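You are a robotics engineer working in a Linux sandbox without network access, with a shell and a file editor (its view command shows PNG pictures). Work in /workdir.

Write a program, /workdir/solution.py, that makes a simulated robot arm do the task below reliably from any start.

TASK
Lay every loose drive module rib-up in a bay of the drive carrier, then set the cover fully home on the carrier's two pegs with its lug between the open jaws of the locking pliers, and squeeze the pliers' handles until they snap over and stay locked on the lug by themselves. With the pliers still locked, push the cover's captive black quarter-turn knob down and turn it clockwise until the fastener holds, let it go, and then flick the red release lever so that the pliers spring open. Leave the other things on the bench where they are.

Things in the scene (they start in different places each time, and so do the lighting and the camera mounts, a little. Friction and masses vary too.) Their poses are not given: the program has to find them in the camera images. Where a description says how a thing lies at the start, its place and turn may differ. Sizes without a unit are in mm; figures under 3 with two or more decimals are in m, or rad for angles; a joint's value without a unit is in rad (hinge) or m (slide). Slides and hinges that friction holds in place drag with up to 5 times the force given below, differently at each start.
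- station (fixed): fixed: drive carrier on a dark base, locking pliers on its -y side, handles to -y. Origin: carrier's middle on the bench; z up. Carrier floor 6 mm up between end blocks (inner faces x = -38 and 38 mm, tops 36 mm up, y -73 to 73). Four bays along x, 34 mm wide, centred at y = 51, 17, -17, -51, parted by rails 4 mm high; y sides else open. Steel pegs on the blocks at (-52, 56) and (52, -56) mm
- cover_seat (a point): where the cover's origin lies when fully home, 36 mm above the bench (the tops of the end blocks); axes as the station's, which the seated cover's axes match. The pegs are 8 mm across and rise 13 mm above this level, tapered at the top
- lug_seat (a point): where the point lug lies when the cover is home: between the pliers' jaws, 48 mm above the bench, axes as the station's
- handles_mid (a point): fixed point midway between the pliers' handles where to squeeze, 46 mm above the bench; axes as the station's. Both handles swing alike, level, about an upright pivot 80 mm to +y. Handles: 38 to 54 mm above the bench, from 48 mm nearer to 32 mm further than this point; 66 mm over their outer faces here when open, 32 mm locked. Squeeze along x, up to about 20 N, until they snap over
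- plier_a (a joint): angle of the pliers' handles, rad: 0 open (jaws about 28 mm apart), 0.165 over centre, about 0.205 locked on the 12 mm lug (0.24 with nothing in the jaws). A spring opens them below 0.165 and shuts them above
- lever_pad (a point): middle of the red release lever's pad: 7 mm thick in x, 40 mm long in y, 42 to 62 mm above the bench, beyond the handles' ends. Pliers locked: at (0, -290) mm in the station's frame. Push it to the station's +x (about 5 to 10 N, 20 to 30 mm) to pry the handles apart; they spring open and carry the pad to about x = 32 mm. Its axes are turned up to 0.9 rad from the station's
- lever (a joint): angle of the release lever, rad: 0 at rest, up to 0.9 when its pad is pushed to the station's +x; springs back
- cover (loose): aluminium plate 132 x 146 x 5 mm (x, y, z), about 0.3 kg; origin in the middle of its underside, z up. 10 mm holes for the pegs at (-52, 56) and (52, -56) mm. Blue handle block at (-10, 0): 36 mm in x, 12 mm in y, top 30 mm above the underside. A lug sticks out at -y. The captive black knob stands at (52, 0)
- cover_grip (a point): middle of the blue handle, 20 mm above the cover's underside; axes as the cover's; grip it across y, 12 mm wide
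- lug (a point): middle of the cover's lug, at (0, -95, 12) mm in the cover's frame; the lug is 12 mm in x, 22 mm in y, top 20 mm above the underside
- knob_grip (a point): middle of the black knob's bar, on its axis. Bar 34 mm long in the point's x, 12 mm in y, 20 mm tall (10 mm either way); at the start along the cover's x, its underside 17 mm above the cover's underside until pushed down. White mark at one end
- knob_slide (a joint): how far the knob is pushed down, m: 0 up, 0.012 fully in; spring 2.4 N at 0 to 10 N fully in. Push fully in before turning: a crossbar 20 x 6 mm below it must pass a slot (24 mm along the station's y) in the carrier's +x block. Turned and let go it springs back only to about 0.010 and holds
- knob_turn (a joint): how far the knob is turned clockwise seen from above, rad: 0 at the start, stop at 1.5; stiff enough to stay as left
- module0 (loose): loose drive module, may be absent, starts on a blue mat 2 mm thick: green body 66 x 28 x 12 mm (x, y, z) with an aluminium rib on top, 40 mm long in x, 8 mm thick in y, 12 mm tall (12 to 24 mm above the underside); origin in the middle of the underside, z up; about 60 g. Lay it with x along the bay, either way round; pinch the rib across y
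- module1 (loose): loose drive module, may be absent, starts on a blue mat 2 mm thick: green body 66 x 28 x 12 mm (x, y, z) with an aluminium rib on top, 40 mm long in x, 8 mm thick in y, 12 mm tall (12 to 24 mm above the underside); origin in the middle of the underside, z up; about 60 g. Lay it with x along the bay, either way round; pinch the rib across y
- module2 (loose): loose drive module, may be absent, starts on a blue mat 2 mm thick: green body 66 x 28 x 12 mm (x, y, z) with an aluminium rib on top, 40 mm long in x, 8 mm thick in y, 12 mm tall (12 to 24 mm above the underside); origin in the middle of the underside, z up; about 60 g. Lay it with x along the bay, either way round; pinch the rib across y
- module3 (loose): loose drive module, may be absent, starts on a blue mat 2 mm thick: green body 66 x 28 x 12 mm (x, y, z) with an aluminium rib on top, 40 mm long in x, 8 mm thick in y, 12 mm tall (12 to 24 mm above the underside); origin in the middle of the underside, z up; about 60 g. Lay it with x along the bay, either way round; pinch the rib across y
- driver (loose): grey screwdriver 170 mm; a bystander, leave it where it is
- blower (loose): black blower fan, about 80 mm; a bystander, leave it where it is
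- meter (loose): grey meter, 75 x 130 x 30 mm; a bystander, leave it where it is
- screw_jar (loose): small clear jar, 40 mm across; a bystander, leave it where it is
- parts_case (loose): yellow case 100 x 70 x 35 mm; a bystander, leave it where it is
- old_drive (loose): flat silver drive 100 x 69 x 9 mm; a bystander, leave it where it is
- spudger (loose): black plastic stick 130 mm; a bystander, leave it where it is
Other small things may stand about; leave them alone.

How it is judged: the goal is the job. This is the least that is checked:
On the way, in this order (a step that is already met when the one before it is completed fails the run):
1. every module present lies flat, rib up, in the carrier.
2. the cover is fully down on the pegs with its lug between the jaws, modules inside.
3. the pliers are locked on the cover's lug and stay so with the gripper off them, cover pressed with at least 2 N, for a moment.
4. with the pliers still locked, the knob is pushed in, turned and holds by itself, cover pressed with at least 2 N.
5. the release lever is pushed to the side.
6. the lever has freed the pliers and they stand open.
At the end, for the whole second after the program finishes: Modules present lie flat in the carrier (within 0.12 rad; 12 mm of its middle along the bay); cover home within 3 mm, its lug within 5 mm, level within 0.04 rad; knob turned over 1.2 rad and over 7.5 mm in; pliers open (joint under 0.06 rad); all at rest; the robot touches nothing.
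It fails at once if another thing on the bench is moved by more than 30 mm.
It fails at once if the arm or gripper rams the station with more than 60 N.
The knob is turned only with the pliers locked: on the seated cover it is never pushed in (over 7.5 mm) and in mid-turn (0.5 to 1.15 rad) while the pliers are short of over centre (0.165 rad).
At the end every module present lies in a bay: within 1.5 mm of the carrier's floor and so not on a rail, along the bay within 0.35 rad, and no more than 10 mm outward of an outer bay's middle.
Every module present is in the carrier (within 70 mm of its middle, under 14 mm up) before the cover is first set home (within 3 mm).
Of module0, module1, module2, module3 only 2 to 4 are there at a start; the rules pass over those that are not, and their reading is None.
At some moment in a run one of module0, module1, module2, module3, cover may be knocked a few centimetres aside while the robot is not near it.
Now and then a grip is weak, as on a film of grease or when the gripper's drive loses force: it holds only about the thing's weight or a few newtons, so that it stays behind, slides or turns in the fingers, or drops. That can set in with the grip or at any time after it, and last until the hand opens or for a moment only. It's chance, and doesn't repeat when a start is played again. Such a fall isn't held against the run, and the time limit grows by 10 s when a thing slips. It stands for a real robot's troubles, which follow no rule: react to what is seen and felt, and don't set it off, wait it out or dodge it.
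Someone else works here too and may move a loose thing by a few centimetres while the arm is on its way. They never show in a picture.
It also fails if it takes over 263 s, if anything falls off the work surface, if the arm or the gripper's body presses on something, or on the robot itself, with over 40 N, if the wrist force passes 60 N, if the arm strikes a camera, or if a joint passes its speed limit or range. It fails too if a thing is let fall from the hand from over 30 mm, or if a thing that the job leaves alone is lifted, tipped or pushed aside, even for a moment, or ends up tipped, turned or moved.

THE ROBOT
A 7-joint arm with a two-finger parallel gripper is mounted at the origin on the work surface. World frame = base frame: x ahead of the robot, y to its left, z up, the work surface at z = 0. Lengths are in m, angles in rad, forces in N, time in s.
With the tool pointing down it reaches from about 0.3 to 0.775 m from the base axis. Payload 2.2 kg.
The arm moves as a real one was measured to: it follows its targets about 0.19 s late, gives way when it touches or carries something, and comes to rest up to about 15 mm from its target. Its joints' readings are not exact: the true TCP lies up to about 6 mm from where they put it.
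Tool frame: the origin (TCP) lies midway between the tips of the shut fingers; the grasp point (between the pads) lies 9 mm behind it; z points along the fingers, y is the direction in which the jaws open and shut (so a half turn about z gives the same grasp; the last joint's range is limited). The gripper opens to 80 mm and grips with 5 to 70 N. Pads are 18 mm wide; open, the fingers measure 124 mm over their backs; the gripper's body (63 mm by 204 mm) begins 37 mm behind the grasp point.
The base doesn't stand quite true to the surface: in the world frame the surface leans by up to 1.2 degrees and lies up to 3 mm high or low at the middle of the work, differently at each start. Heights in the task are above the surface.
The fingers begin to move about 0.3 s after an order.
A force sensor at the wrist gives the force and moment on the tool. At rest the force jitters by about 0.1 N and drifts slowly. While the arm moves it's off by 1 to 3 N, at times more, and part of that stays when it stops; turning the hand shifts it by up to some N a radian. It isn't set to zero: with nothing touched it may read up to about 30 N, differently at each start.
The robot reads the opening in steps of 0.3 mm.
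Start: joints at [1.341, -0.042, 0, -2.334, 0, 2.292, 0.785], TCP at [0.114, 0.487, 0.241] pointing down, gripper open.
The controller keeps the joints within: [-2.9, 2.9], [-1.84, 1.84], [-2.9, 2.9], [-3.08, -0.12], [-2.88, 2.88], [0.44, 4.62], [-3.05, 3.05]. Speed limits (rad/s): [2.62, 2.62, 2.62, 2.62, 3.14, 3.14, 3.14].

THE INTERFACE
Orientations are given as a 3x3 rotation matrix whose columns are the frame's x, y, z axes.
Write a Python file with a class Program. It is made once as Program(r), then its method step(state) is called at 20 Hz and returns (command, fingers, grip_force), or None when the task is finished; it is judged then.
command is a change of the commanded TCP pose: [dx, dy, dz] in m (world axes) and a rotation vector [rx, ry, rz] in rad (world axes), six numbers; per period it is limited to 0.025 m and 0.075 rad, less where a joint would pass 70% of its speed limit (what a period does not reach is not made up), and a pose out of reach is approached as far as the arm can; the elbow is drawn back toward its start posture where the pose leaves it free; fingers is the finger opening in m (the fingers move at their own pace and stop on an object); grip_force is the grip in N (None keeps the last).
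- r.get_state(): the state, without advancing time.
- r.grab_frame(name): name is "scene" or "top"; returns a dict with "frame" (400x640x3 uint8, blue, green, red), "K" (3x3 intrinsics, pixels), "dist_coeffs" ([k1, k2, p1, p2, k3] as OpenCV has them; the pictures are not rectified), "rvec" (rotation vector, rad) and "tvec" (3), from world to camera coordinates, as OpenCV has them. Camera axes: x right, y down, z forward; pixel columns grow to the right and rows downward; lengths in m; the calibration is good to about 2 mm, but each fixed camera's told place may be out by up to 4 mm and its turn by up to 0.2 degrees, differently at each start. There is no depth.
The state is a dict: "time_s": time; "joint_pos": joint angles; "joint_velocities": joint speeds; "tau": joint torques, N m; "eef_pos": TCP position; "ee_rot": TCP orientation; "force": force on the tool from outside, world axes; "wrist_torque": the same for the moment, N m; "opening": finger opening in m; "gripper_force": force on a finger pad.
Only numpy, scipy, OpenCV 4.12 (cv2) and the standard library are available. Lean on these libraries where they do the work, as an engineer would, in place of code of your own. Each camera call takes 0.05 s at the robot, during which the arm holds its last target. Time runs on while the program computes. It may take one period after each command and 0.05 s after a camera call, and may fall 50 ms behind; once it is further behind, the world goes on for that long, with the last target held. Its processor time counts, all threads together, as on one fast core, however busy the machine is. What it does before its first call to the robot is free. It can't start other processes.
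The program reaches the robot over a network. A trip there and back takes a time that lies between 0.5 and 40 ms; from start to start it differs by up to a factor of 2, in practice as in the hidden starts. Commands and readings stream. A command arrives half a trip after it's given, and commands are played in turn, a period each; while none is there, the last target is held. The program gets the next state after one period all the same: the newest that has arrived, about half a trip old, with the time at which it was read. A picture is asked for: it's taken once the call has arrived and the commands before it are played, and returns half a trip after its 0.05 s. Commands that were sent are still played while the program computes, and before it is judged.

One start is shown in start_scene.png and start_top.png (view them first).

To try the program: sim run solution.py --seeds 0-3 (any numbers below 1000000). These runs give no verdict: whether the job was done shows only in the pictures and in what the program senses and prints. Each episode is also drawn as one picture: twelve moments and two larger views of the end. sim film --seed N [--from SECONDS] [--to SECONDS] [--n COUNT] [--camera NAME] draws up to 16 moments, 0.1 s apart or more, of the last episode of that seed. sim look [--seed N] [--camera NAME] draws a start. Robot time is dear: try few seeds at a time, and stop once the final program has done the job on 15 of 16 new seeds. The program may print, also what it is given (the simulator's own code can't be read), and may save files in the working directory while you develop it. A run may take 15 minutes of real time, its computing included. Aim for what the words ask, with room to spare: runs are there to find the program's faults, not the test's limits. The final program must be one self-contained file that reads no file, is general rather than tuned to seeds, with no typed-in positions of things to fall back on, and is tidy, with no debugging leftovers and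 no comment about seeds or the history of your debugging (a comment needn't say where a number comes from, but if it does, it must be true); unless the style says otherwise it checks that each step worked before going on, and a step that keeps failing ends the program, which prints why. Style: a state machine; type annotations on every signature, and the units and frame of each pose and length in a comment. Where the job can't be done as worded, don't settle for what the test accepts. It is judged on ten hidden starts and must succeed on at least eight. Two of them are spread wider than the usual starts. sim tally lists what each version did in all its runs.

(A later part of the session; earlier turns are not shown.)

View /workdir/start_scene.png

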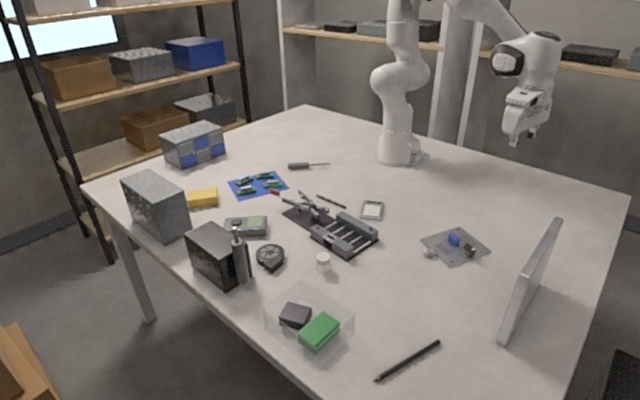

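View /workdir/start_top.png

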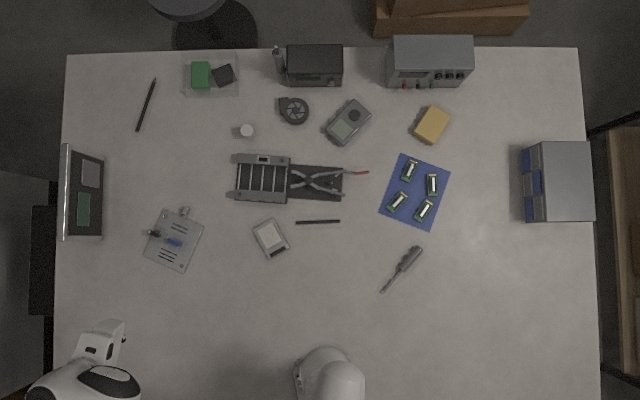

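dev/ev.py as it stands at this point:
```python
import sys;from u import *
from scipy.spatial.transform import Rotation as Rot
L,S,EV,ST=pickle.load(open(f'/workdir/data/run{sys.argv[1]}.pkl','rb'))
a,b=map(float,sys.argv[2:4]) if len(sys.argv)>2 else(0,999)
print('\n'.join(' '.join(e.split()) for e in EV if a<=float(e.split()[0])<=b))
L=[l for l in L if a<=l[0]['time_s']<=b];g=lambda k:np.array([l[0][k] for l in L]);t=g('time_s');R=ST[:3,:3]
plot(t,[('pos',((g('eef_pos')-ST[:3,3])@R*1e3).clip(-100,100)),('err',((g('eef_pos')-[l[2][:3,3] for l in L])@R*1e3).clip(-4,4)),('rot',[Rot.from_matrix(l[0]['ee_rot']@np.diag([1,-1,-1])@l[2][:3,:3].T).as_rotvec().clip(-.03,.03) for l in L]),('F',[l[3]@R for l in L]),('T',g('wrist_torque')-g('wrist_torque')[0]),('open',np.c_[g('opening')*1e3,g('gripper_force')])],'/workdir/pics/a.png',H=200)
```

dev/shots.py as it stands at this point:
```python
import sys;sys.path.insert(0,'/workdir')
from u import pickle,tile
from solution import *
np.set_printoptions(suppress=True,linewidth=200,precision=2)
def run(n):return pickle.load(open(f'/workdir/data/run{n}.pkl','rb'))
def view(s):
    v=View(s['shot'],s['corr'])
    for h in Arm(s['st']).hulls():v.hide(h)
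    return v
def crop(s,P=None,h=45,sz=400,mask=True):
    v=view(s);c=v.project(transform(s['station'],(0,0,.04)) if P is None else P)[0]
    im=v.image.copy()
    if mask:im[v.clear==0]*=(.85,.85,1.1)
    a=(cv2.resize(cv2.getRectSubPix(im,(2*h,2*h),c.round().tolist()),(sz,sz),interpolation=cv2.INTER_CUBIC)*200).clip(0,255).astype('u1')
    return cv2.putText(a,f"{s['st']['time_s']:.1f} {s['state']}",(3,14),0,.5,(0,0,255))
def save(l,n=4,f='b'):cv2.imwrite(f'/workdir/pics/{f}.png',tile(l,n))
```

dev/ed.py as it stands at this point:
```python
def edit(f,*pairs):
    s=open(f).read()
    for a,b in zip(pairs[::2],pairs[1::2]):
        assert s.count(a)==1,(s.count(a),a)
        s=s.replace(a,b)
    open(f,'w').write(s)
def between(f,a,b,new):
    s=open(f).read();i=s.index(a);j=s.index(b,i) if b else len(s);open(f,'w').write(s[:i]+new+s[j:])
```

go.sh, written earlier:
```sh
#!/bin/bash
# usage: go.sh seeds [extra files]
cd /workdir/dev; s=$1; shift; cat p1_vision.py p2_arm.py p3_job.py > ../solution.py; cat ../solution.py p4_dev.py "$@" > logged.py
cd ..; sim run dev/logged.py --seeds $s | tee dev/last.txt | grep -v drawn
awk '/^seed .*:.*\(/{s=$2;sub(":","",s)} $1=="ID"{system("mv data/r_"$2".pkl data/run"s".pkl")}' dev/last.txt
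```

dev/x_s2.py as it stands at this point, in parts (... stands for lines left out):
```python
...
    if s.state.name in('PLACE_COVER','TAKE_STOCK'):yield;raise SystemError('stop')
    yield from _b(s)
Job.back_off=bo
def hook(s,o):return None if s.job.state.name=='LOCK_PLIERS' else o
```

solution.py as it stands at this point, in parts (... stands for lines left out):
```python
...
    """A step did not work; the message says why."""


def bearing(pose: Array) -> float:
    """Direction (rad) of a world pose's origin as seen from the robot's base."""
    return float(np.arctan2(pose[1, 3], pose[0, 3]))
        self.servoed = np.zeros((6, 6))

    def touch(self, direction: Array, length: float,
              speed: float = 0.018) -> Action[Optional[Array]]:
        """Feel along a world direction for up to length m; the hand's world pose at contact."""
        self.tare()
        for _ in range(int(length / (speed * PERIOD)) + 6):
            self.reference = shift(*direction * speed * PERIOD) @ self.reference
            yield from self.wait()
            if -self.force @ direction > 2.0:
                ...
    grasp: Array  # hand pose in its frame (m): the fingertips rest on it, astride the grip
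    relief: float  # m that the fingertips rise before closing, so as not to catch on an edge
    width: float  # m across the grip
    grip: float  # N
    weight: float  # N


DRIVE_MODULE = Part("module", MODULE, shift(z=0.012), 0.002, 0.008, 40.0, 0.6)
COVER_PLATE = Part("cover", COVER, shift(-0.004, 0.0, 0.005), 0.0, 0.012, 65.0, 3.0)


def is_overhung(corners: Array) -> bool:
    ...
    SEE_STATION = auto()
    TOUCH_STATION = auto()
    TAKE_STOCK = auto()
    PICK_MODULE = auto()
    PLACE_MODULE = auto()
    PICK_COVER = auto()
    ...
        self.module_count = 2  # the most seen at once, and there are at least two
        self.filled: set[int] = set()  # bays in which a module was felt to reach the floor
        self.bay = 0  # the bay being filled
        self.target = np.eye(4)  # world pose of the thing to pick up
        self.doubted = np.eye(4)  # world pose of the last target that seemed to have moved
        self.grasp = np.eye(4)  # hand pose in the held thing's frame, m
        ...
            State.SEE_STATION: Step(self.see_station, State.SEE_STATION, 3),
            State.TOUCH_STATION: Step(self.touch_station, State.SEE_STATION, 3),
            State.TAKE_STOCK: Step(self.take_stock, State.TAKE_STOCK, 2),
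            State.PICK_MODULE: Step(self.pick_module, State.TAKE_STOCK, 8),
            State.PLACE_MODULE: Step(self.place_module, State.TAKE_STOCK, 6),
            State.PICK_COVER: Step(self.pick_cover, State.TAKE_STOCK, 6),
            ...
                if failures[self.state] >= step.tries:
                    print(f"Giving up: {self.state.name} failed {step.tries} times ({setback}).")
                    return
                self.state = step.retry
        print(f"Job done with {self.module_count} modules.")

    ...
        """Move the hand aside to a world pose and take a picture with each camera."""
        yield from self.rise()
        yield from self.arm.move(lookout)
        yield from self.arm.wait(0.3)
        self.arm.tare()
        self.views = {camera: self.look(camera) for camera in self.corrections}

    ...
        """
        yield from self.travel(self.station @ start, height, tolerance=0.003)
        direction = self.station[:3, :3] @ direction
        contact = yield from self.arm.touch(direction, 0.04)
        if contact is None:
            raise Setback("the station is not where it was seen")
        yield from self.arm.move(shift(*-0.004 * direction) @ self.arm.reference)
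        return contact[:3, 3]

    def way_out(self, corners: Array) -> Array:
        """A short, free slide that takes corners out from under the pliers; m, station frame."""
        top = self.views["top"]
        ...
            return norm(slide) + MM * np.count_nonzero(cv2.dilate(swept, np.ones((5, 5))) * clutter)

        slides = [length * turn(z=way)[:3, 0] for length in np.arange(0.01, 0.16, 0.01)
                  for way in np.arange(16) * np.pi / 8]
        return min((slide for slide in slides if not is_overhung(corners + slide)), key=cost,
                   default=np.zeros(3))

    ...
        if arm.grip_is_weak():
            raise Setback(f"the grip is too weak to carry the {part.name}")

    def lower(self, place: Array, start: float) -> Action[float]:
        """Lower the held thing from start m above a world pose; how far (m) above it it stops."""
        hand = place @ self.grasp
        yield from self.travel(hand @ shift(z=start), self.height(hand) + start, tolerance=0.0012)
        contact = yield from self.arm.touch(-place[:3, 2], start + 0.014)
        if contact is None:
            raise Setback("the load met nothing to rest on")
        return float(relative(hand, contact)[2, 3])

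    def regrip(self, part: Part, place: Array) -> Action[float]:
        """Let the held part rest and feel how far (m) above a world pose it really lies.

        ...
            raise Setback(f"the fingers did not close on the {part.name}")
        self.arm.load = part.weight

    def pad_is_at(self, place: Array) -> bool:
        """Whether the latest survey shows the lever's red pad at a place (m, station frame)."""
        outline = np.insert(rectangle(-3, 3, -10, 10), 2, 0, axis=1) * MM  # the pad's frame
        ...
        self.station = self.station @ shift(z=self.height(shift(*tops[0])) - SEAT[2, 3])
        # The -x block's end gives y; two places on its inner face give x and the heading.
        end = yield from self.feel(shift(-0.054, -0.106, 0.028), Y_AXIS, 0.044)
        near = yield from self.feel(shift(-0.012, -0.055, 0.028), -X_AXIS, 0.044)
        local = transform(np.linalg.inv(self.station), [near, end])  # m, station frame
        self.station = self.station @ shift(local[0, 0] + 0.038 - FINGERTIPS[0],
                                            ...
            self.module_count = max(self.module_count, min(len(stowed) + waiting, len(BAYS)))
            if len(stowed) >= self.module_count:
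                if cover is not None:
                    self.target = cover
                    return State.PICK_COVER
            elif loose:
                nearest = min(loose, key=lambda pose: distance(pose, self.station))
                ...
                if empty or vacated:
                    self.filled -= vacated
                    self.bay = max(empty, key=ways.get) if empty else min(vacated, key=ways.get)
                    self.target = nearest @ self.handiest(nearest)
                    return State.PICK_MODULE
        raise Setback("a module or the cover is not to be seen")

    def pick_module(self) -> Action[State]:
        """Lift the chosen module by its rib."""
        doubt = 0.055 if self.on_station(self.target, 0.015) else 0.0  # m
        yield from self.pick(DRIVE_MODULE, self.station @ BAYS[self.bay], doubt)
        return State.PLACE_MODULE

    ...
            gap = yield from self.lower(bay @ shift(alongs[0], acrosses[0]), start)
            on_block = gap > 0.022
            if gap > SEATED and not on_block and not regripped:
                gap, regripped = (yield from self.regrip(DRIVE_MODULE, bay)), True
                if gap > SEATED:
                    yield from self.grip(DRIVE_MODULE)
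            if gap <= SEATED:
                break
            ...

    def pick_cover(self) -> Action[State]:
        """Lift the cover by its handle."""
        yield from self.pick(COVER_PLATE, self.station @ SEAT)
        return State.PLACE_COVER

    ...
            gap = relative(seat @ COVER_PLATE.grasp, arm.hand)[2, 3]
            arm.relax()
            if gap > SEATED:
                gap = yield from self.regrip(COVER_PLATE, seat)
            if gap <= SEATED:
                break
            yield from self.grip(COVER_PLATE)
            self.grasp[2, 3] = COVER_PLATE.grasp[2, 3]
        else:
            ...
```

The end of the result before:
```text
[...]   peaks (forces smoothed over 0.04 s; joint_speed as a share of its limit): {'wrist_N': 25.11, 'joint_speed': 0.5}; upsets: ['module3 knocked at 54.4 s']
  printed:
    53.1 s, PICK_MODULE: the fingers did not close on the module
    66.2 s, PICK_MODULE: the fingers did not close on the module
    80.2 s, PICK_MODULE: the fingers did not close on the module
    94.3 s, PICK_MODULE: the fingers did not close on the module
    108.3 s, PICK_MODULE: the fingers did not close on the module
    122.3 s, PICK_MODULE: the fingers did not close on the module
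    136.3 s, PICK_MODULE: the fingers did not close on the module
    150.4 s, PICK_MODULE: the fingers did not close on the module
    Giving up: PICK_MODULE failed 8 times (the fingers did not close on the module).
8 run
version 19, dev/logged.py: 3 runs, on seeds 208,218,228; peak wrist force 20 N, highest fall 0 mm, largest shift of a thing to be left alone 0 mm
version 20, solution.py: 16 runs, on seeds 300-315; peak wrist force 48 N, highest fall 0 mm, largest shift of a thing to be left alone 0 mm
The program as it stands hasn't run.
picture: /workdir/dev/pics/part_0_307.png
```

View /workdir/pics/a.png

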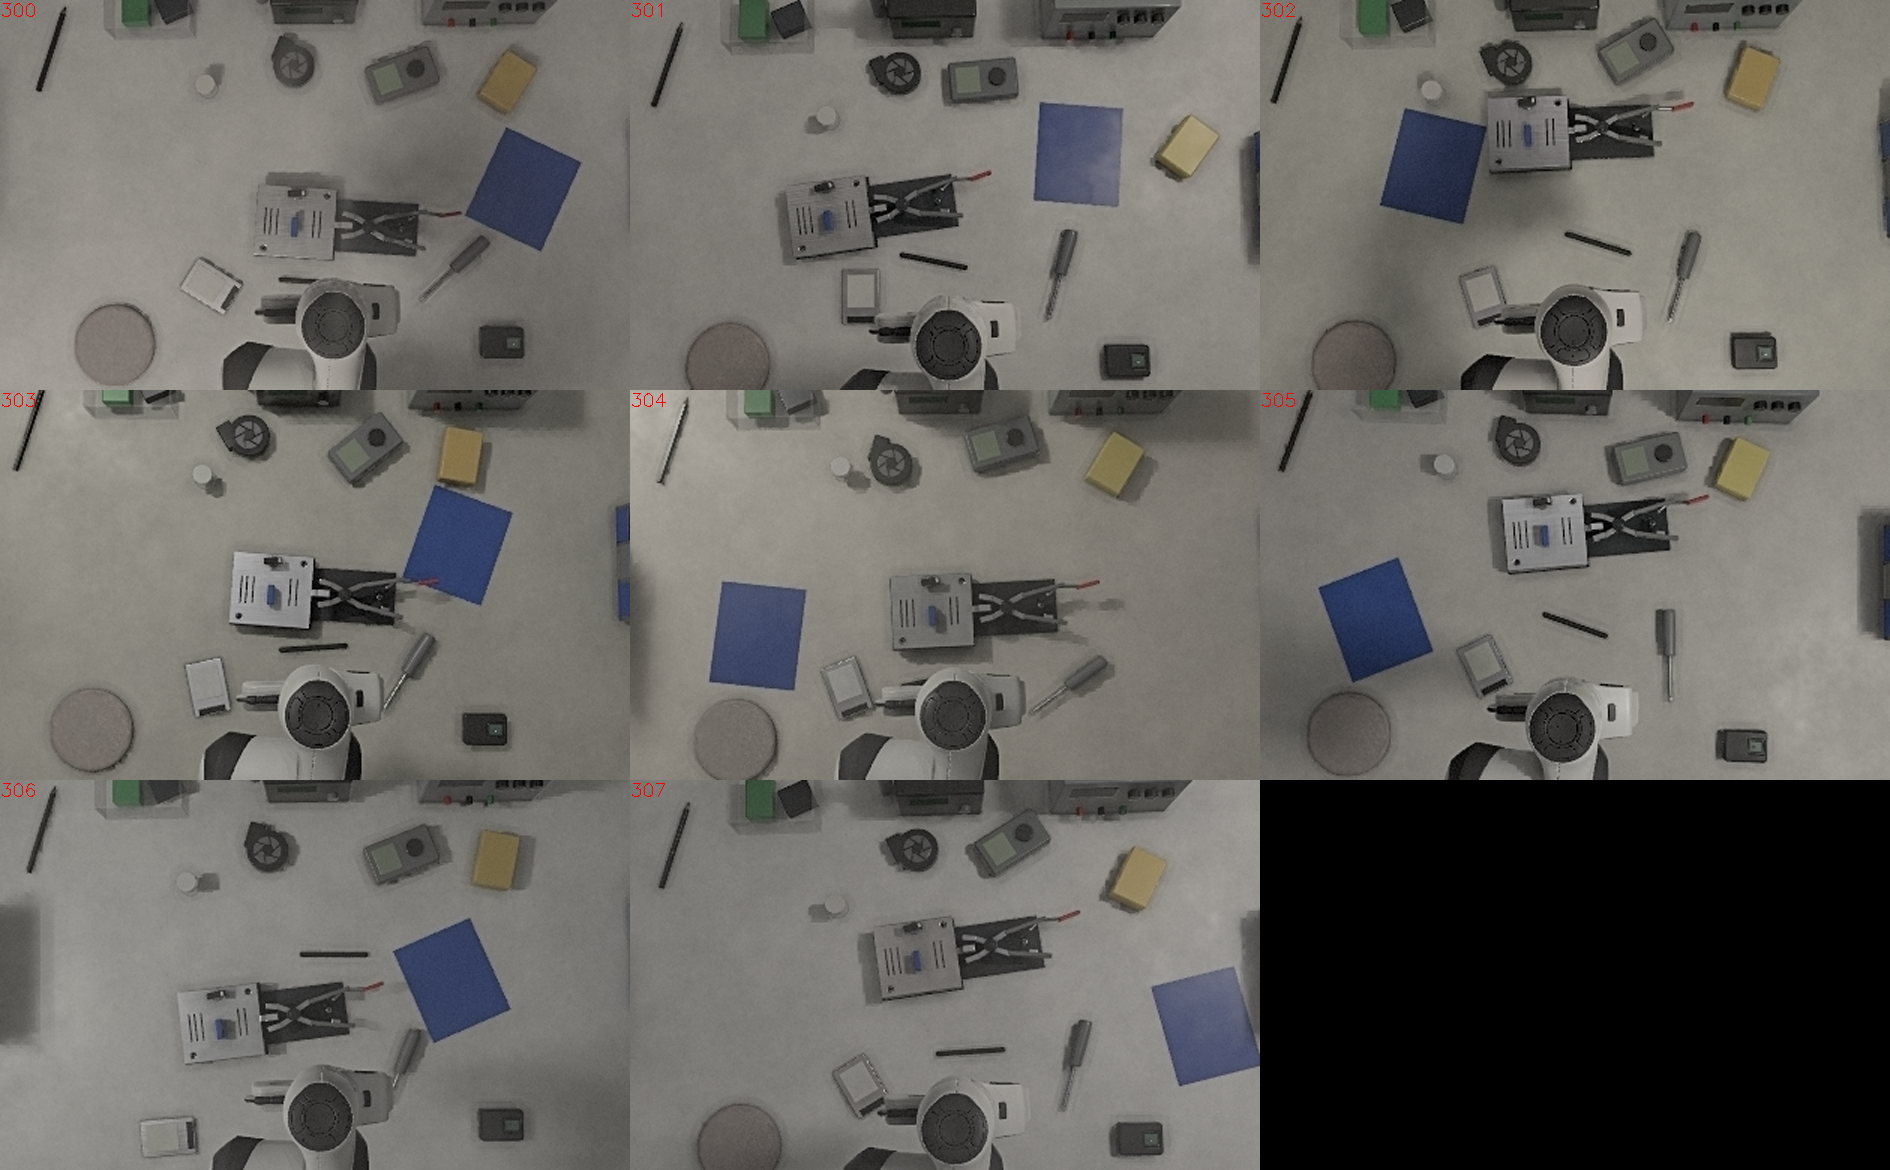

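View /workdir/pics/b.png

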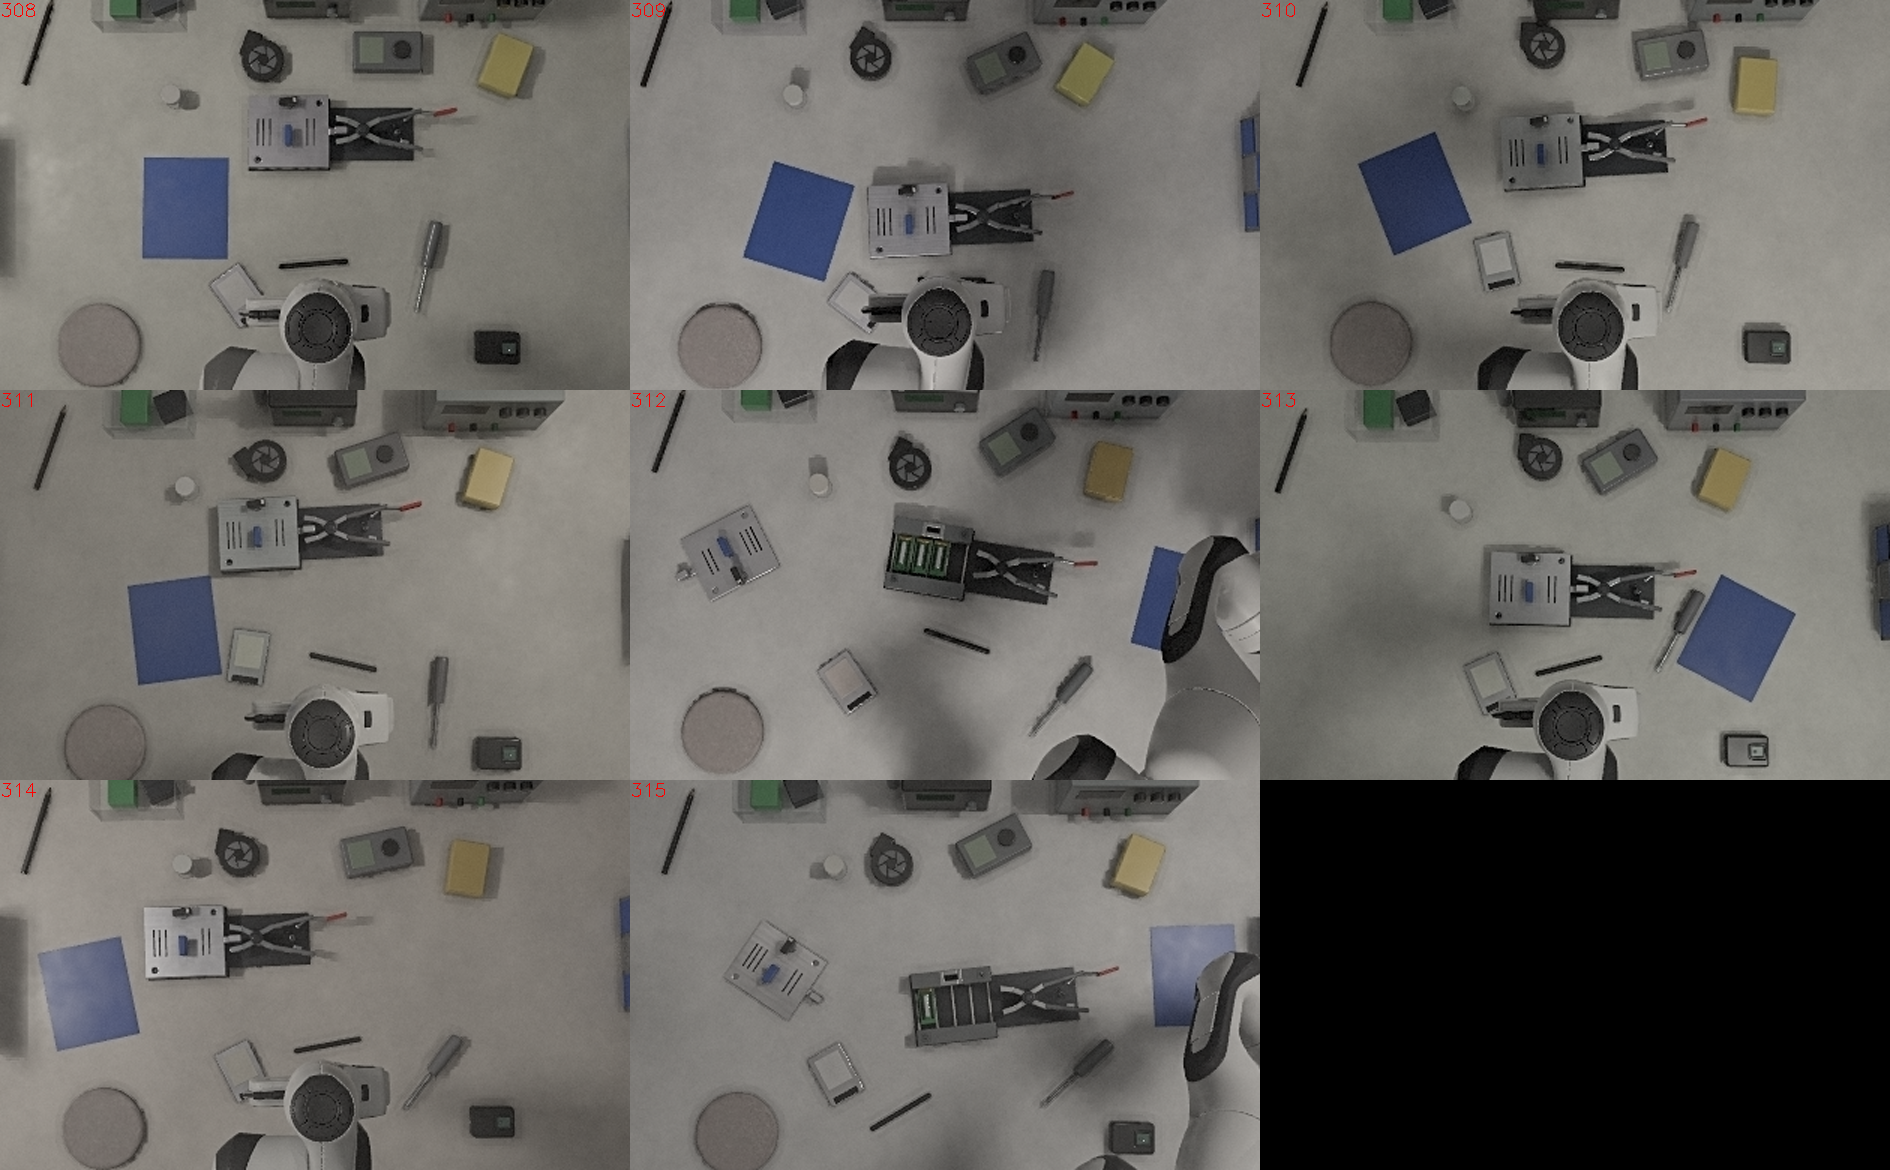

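```bash
cd /workdir/dev; cat > x_s3.py <<'E'
_b=Job.back_off
def bo(s):
    if s.arm.opening<.004 and s.arm.load==0 and 'close' in EV[-1] and float(EV[-1].split()[2])>5 and float(EV[-1].split()[2])<10:yield from _b(s)
    else:yield;raise SystemError('stop')
Job.back_off=bo
E
echo "def hook(s,o):return None if s.arm.state['time_s']>16 else o" > x_p.py; ./go.sh 309 x_stop.py x_p.py; ./go.sh 315 x_s3.py; ./go.sh 312 x_s3.py;  python3 ev.py 315 | tail -7; python3 ev.py 312 | tail -4; python3 ev.py 309; for n in 312 315; do cp ../data/run$n.pkl ../data/runA$n.pkl; done; python3 -c "
from shots import *
o=[]
for n in(315,312):
  L,S,E,ST=run(n);P=S[-1]['target'][:3,3];print(P,yaw_of(S[-1]['target']),relative(ST,Arm(S[-1]['st']).hand)[:3,3]*1e3)
  o+=[crop(s,P+[0,-.05,0],h=70,sz=500,mask=False) for s in [s for s in S if s['state']=='TAKE_STOCK'][-2:]+[S[-1]]]
save(o,3)"
```

View /workdir/pics/a.png

View /workdir/pics/b.png

```text
seed 309: ran (15.93 s, 0.12 s of it while the program computed)
  peaks (forces smoothed over 0.04 s; joint_speed as a share of its limit): {'wrist_N': 47.63, 'joint_speed': 0.32}
  printed:
    14.4 s, TOUCH_STATION: the hand could not get to its place
    ID 105883 corr [ 0.  0.  0. -0.] [ 0.  0.  0. -0.] lean [   0.    0. 1000.]
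1 run
seed 315: ran (54.55 s, 0.56 s of it while the program computed)
  peaks (forces smoothed over 0.04 s; joint_speed as a share of its limit): {'wrist_N': 17.29, 'joint_speed': 0.5}
  printed:
    53.0 s, PICK_MODULE: the fingers did not close on the module
    ID 167976 corr [ 5.7 -1.3  0.2 -8.3] [ 1.4 -5.4  3.2 -8.3] lean [  -0.9   -7.9 1000. ]
1 run
seed 312: ran (90.04 s, 1.61 s of it while the program computed)
  peaks (forces smoothed over 0.04 s; joint_speed as a share of its limit): {'wrist_N': 31.6, 'joint_speed': 0.53}; upsets: ['module1 knocked at 19.4 s']
  printed:
    88.5 s, PICK_MODULE: the hand ran into something
    ID 143305 corr [10.2  0.4  1.1 -8.9] [ 5.9 -4.3 -0.  -8.9] lean [  2.7  15.  999.9]
1 run
40.4 touch [ 0.9 51. 19.7 -4.5 5. ] F[-1.4 -0.1 5.8]
41.5 touch [-0.1 51. 17.8 0.7 0.7] F[-0.9 -0.2 4.1]
42.0 == TAKE_STOCK
44.6 find_modules [ 5.3 49.6 -5.5] [ -32.9 -497. -0. ]
44.6 == PICK_MODULE
51.8 touch [ -30.6 -493.9 28.8 -1.3 3.6] F[-1. 3.6 4.3]
53.0 close 0.5 0N F[-0.1 5.3 0.7]
80.2 touch [ -0.1 -16.8 17.6 -0.9 0.8] F[-0.8 0.2 4.1]
80.8 == TAKE_STOCK
83.5 find_modules [ 4.4 -18. -16.8] [ 4.4 15.9 -8.1] [ 2.6 50.1 -1.5] [ 31.9 -536.8 -101.3]
83.5 == PICK_MODULE
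0.0 == TOUCH_STATION
5.5 touch [-52.7 -49.4 36.1 2.7 5. ] F[-5.9 0.3 13.4]
9.7 touch [-54. -87. 28.2 -0.9 2.9] F[-0.6 -6.2 0.2]
14.4 SETBACK
[ 0.47 -0.5   0.  ] 0.10294706943370259 [ -31.73 -493.88   29.65]
[ 0.49 -0.51  0.01] -0.2514483543513254 [  36.71 -541.64   72.92]
```

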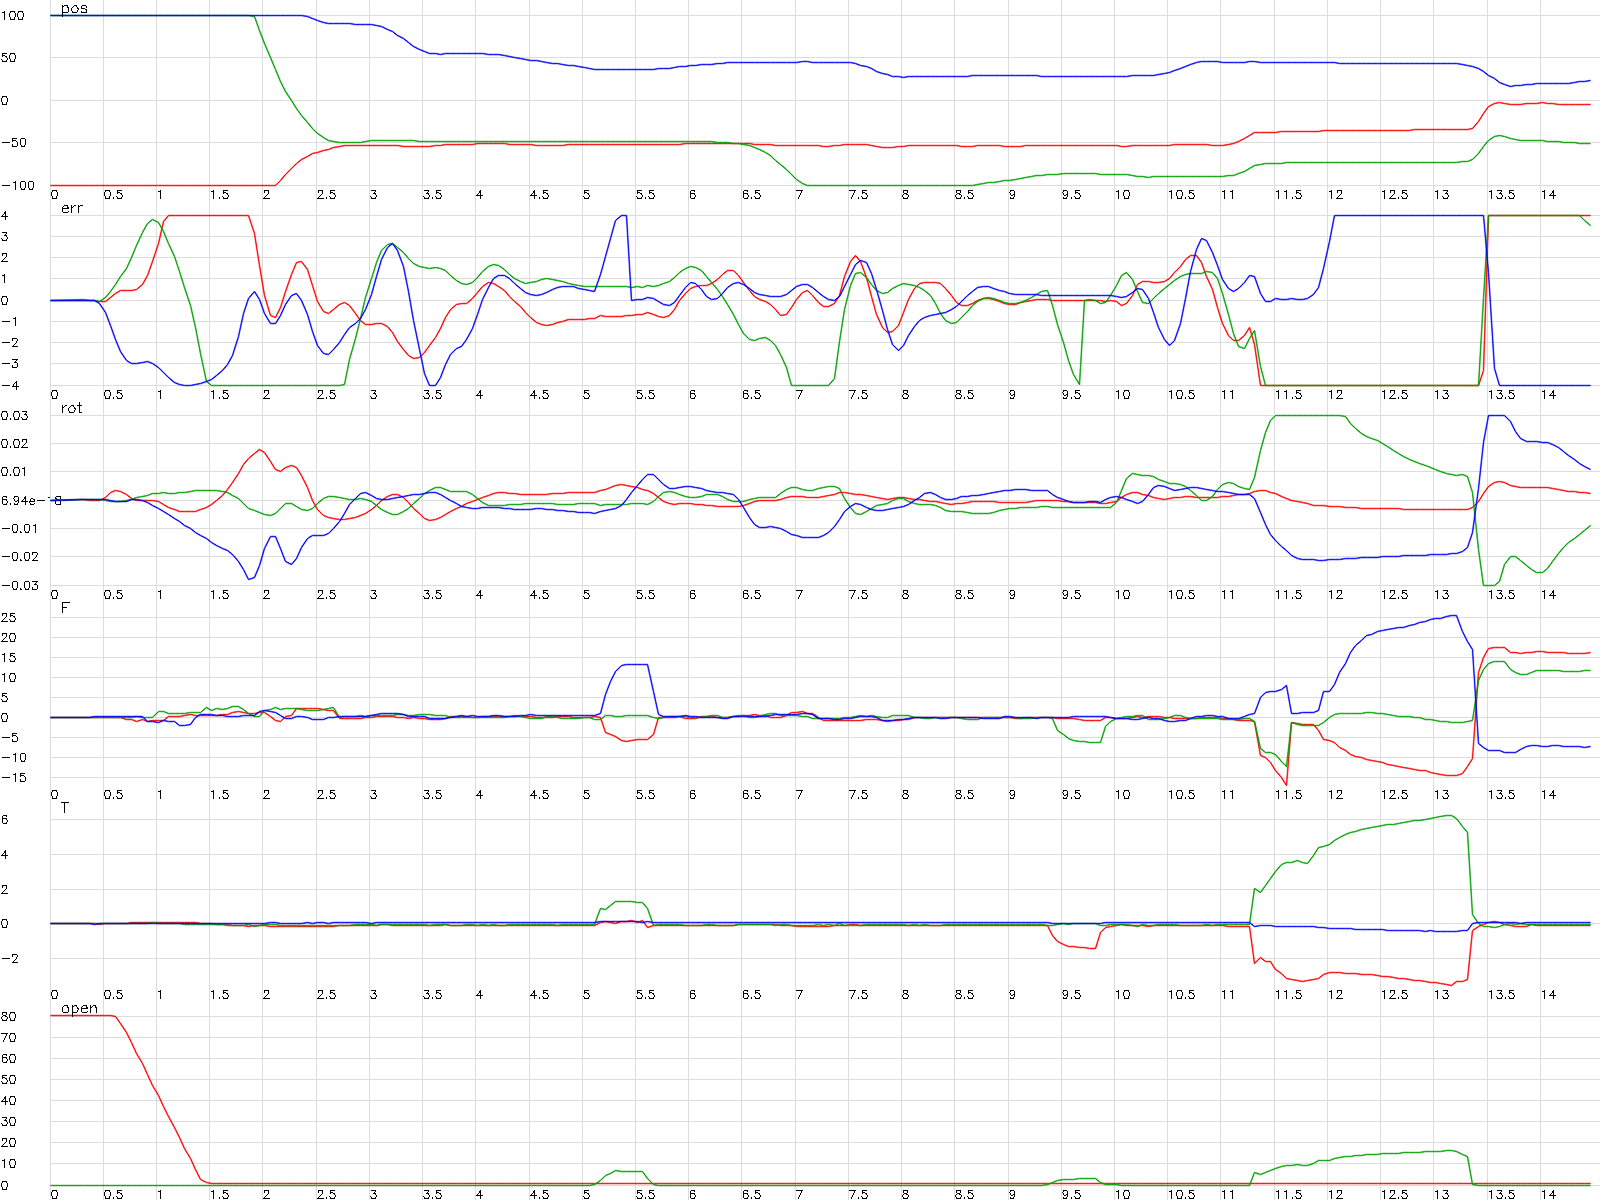

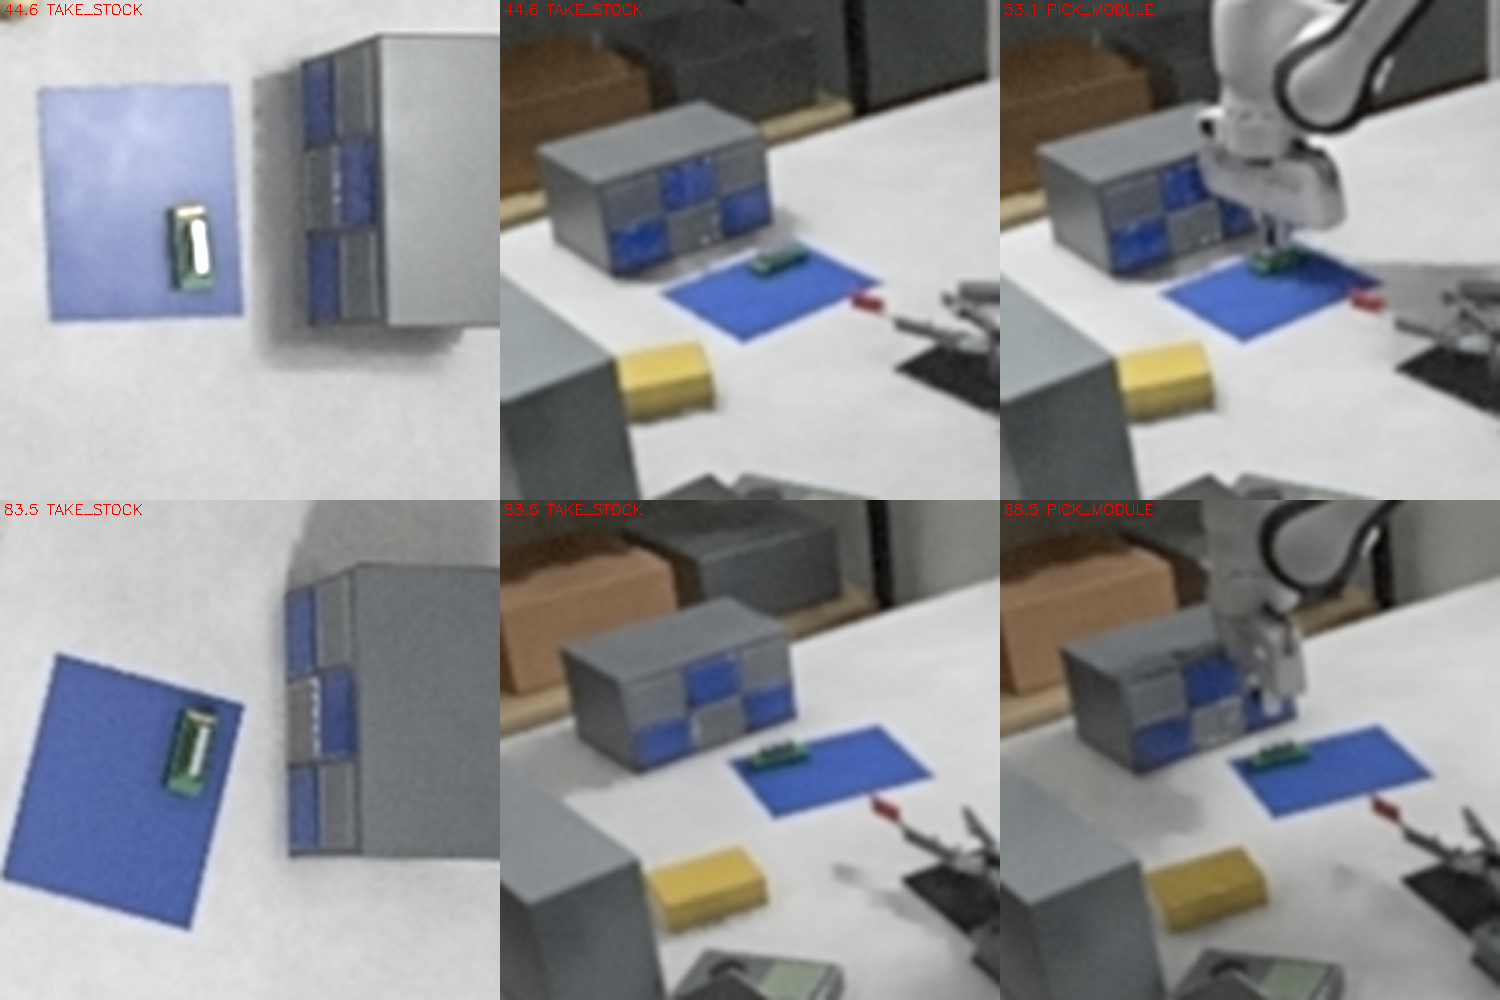

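```bash
cd /workdir/dev; python3 - <<'E'
from ed import *
edit('p2_arm.py','int(length / (speed * PERIOD)) + 6','int(length / (speed * PERIOD))','''def bearing(''','''class Cramped(Setback):
    """The hand has no room to grip a thing where it lies."""


def bearing(''')
f='p3_job.py'
between(f,'    def way_out','    def lower(','''    def slide(self, suits: Callable[[Array], bool]) -> Action[None]:
        """Slide the gripped target a short, free way to a place that the pliers do not overhang.

        Only slides (m, station axes) that pass the test suits are considered.
        """
        top = self.views["top"]
        corners = self.target_corners()
        margin = np.ones((5, 5))  # pixels
        own = cv2.dilate(top.silhouette(transform(self.station, corners)), margin)
        clutter = top.clutter() & (own == 0)

        def cost(way: Array) -> float:
            swept = top.silhouette(transform(self.station, np.vstack([corners, corners + way])))
            return norm(way) + MM * np.count_nonzero(cv2.dilate(swept, margin) * clutter)

        ways = [length * turn(z=angle)[:3, 0] for length in np.arange(0.01, 0.16, 0.01)
                for angle in np.arange(16) * np.pi / 8]
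        ways = [way for way in ways if suits(way) and not is_overhung(corners + way)]
        if not ways:
            raise Setback(f"there is nowhere to slide the {self.part.name} to")
        aside = self.station[:3, :3] @ (min(ways, key=cost) + 0.003 * Z_AXIS)  # m, world
        yield from self.arm.reach(shift(*aside) @ self.arm.reference, 0.004, speed=0.04)

    def target_corners(self) -> Array:
        """The corners of the thing to pick up; m, station frame."""
        return transform(relative(self.station, self.target), self.part.model.corners)

    def descend(self, hand: Array, line: Array, near: float,
                beyond: float) -> Action[Optional[Array]]:
        """Feel down from HOVER to a world pose, along an upward world direction line.

        The hand goes slowly from near m before the pose to beyond m past it. Returns its world
        pose at contact, if there is any.
        """
        contact = yield from self.arm.touch(-line, HOVER - near, speed=0.04)
        if contact is None:
            yield from self.arm.wait(0.3)
            contact = yield from self.arm.touch(-line, near + beyond, speed=0.022)
        return contact

    def pick(self, destination: Array, doubt: float = 0.0) -> Action[None]:
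        """Grip the target in a way that also suits its destination (world pose), and lift it.

        If it may lie up to doubt m higher than thought, it is felt for along the line of sight.
        """
        arm, part = self.arm, self.part
        self.grasp = part.grasp @ self.handiest(self.target @ part.grasp, destination @ part.grasp)
        hand = self.target @ self.grasp
        sight = self.views["top"].centre - hand[:3, 3]
        line = sight / norm(sight) if doubt else hand[:3, 2]
        arm.fingers = part.width + 0.017
        yield from self.travel(shift(*line * HOVER) @ hand, tolerance=0.003)
        if (sameness(self.views["scene"], self.look("scene"), part.model, self.target) < 0.8
                and distance(self.target, self.doubted) > 0.003):
            self.doubted = self.target
            raise Setback(f"the {part.name} has been moved")
        contact = yield from self.descend(hand, line, 0.015 + doubt, 0.02)
        if contact is None:
            raise Setback(f"the fingers did not meet the {part.name}")
        short = relative(hand, contact)[2, 3]  # m: the gripper's body may have met something first
        yield from arm.move(arm.reference @ shift(z=part.relief))
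        yield from self.grip(Cramped if short > 0.004 else Setback)
        if short > 0.004 and not doubt:
            self.grasp, hand = self.grasp @ shift(z=short), contact
        corners = self.target_corners()
        if self.height(contact) < 0.03 and is_overhung(corners):
            yield from self.slide(np.any)
        hanging = self.height(hand) + part.relief - corners[:, 2].min()  # m below the hand
        yield from self.rise(max(CLEARANCE + hanging, self.height(arm.hand) + 0.035))
        if arm.grip_is_weak():
            raise Setback(f"the grip is too weak to carry the {part.name}")

''')
edit(f,'''    def slide(self, suits: Callable[[Array], bool])''','''    def slide(self, inward: Optional[float] = None)''',
'Only slides (m, station axes) that pass the test suits are considered.','If inward is given, the slide must also bring it that many m nearer to the carrier.',
'''        ways = [way for way in ways if suits(way) and not is_overhung(corners + way)]
''','''        if inward is not None:
            middle = corners.mean(axis=0)
            ways = [way for way in ways if norm(middle + way) < norm(middle) - inward]
        ways = [way for way in ways if not is_overhung(corners + way)]
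''','''np.arange(16) * np.pi / 8]
''','''np.arange(16) * np.pi / 8]  # m, station axes
''','self.slide(np.any)','self.slide()',
'SEATED = ','HOVER = 0.075  # m above a grasp from which the hand feels its way down\nSEATED = ',
'''    grip: float  # N
''','''    crosswise: Array  # hand pose in its frame (m) for pinching the grip by its ends
    length: float  # m along the grip
    grip: float  # N
''','0.002, 0.008, 40.0, 0.6)','0.002, 0.008,\n                    shift(z=0.016) @ QUARTER_TURN, 0.040, 40.0, 0.6)','0.0, 0.012, 65.0, 3.0)','0.0, 0.012,\n                   HANDLE @ QUARTER_TURN, 0.036, 65.0, 3.0)',
'    PICK_MODULE = auto()','    MAKE_ROOM = auto()\n    PICK_MODULE = auto()',
'            State.PICK_MODULE: Step','            State.MAKE_ROOM: Step(self.make_room, State.TAKE_STOCK, 4),\n            State.PICK_MODULE: Step',
'self.state = step.retry','self.state = State.MAKE_ROOM if isinstance(setback, Cramped) else step.retry',
'''        self.target = np.eye(4)  # world pose of the thing to pick up''','''        self.part = DRIVE_MODULE  # the kind of thing to pick up
        self.target = np.eye(4)  # its world pose''',
'self.target = cover\n','self.part, self.target = COVER_PLATE, cover\n','self.target = nearest @','self.part, self.target = DRIVE_MODULE, nearest @',
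'self.pick(DRIVE_MODULE, ','self.pick(','self.pick(COVER_PLATE, ','self.pick(','self.grip(DRIVE_MODULE)','self.grip()','self.grip(COVER_PLATE)','self.grip()','regrip(DRIVE_MODULE, ','regrip(','regrip(COVER_PLATE, ','regrip(',
'touch(direction, 0.04)','touch(direction, 0.045)','start + 0.014)','start + 0.02)','-X_AXIS, 0.044)','-X_AXIS, 0.064)',
'''    def pick_module(''','''    def make_room(self) -> Action[State]:
        """Pinch the target with the hand turned across, and slide it to where there is room."""
        arm, part = self.arm, self.part
        if distance(self.target, self.station) < 0.1:
            raise Setback(f"the {part.name} cannot be slid off the carrier")
        hand = self.target @ part.crosswise
        hand = hand @ self.handiest(hand)
        arm.fingers = part.length + 0.014
        yield from self.travel(hand @ shift(z=HOVER))
        yield from self.descend(hand, hand[:3, 2], 0.015, 0.0)
        if abs((yield from arm.close(part.grip)) - part.length) > 0.003:
            raise Setback(f"the {part.name} cannot be pinched by its ends either")
        yield from self.slide(None if self.on_station(self.target, 0.08) else 0.055)
        yield from arm.touch(-hand[:3, 2], 0.012)
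        yield from arm.release(part.length + 0.014)
        return State.TAKE_STOCK

    def pick_module(''')
between(f,'    def regrip','    def pad_is_at','''    def regrip(self, place: Array) -> Action[float]:
        """Let the held thing rest and feel how far (m) above a world pose it really lies.

        This also undoes any slide in the fingers, which are left just open.
        """
        yield from self.arm.release(self.part.width + 0.003)
        contact = yield from self.arm.touch(-place[:3, 2], 0.03)
        if contact is None:
            raise Setback(f"the {self.part.name} is no longer under the fingers")
        return float(relative(place @ self.part.grasp, contact)[2, 3])

    def grip(self, failure: type[Setback] = Setback) -> Action[None]:
        """Shut the fingers on the thing, and raise failure if they stop at another width."""
        width = yield from self.arm.close(self.part.grip)
        if abs(width - self.part.width) > 0.002:
            raise failure(f"the fingers did not close on the {self.part.name}")
        self.arm.load = self.part.weight

''')
edit(f,'''            yield from self.arm.wait(0.3)
            contact = yield from self.arm.touch(-line, near + beyond, speed=0.022)''','''            contact = yield from self.arm.touch(-line, near + beyond, speed=0.018, tare=False)''')
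edit('p2_arm.py','''              speed: float = 0.018) ->''','''              speed: float = 0.018, tare: bool = True) ->''','''        self.tare()
        for _ in range(int(length''','''        if tare:
            self.tare()
        for _ in range(int(length''')
E
echo "def hook(s,o):return None if s.job.state.name=='LOCK_PLIERS' else o" > x_p.py; ./go.sh 315 x_p.py; ./go.sh 312 x_p.py; python3 ev.py 315 26 90; python3 ev.py 312 82 125; awk 'length>100{print FILENAME": "FNR}' ../solution.py
```

```text
seed 315: ran (83.18 s, 0.87 s of it while the program computed)
  peaks (forces smoothed over 0.04 s; joint_speed as a share of its limit): {'wrist_N': 15.58, 'joint_speed': 0.52}; upsets: ['module3 knocked at 54.4 s']
  printed:
    ID 167976 corr [ 5.7 -1.3  0.2 -8.4] [ 1.3 -5.4  3.2 -8.4] lean [  -0.8   -8.  1000. ]
1 run
seed 312: ran (153.66 s, 2.86 s of it while the program computed)
  peaks (forces smoothed over 0.04 s; joint_speed as a share of its limit): {'wrist_N': 13.52, 'joint_speed': 0.53}; upsets: ['module1 knocked at 19.4 s', 'cover was moved 31 mm at 124.8 s']
  printed:
    90.0 s, PICK_MODULE: the fingers did not close on the module
    126.3 s, PICK_COVER: the cover has been moved
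    ID 143305 corr [10.1  0.3  1.1 -9.3] [ 5.8 -4.3 -0.  -9.3] lean [  2.8  14.9 999.9]
1 run
27.2 find_modules [ -32.9 -497. 0. ] [ 48.8 -420.9 0. ]
27.2 == PICK_MODULE
32.0 touch None
33.4 touch [ 49.2 -421.1 14.9 -0.2 1.1] F[-1. 1. 3.9]
34.4 close 7.6 40N F[0.1 0.1 0.1]
35.4 == PLACE_MODULE
41.2 touch [ 0.9 51. 19.6 -3. 4.9] F[-1.4 0.3 5.6]
42.2 touch [-0. 50.9 17.8 0.6 0.9] F[-1.2 -0.4 4.3]
42.7 == TAKE_STOCK
45.4 find_modules [ 5. 49.7 -6.7] [ -32.9 -497. 0. ]
45.4 == PICK_MODULE
50.6 touch None
51.9 touch [ -31.5 -493.5 15.6 1.6 4.4] F[-1.7 7.9 6.2]
52.9 close 7.6 40N F[0.8 8.7 0.8]
53.9 == PLACE_MODULE
61.5 touch [ 0.9 16.5 17.9 0. 4.3] F[-1.3 -0.1 6. ]
62.0 == TAKE_STOCK
64.7 find_cover [ 104.4 326.5 0. -696.1 0. ] 0.80
64.7 find_modules [ 1.9 16.4 -1.9] [ 6.1 49.5 -12.7]
64.7 == PICK_COVER
69.3 touch None
70.7 touch [ 101.4 329. 5.6 -696.8 0.6] F[-1.6 -1.4 5. ]
71.5 close 11.7 65N F[-0.3 -0.6 1.8]
72.5 == PLACE_COVER
74.4 find_cover_slip [-3.1 0. -1.9]
77.6 touch [-1.2 0.2 41.2 0.2 0.6] F[-1.9 -0.2 5.4]
78.5 press [-1.2 0.1 41.1 0. 0.5] F[-4.1 -0.3 12.5]
81.6 == LOCK_PLIERS
84.3 find_modules [ 3.6 18. 5.1] [ 4.5 -17.9 -23.7] [ 3.6 50. -2.9] [ 31.2 -537.3 0. ]
84.3 == PICK_MODULE
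88.8 touch [ 32.1 -538. 75.5 2.7 6.3] F[-1.1 1.3 5.6]
90.0 close 0.5 0N F[-0.1 0.4 0. ]
91.1 == MAKE_ROOM
95.6 touch None
96.4 touch None
97.2 close 39.1 40N F[-0.1 -0.3 0.5]
99.8 touch [ 7.5 -482.9 18.8 1572.1 1.7] F[-0.9 0.6 3.2]
100.4 == TAKE_STOCK
104.1 find_modules [ 3.9 -18. -23.3] [ 2.5 17.9 1.4] [ 3.6 50. -4.9] [ 6.5 -479.3 -117. ]
104.1 == PICK_MODULE
109.1 touch None
110.5 touch [ 7.1 -479. 14.8 -117.6 2.5] F[-0.9 0.9 3.9]
111.6 close 7.6 40N F[ 0.1 -0.1 0.1]
112.6 == PLACE_MODULE
118.1 touch [ 0.7 -50.7 22.7 -5. 4.2] F[-0.8 -0.2 4. ]
119.4 touch [ -0.2 -50.9 17.6 -0.7 1. ] F[-0.7 0.1 3.6]
120.0 == TAKE_STOCK
122.7 find_cover [ -45.7 375. -0. -2516.7 0. ] 0.81
122.7 find_modules [ 3.5 17.9 11. ] [ 4.1 -17.9 -22.8] [ 3.5 -52.2 -5.5] [ 4.1 50.1 -8.5]
122.7 == PICK_COVER
```

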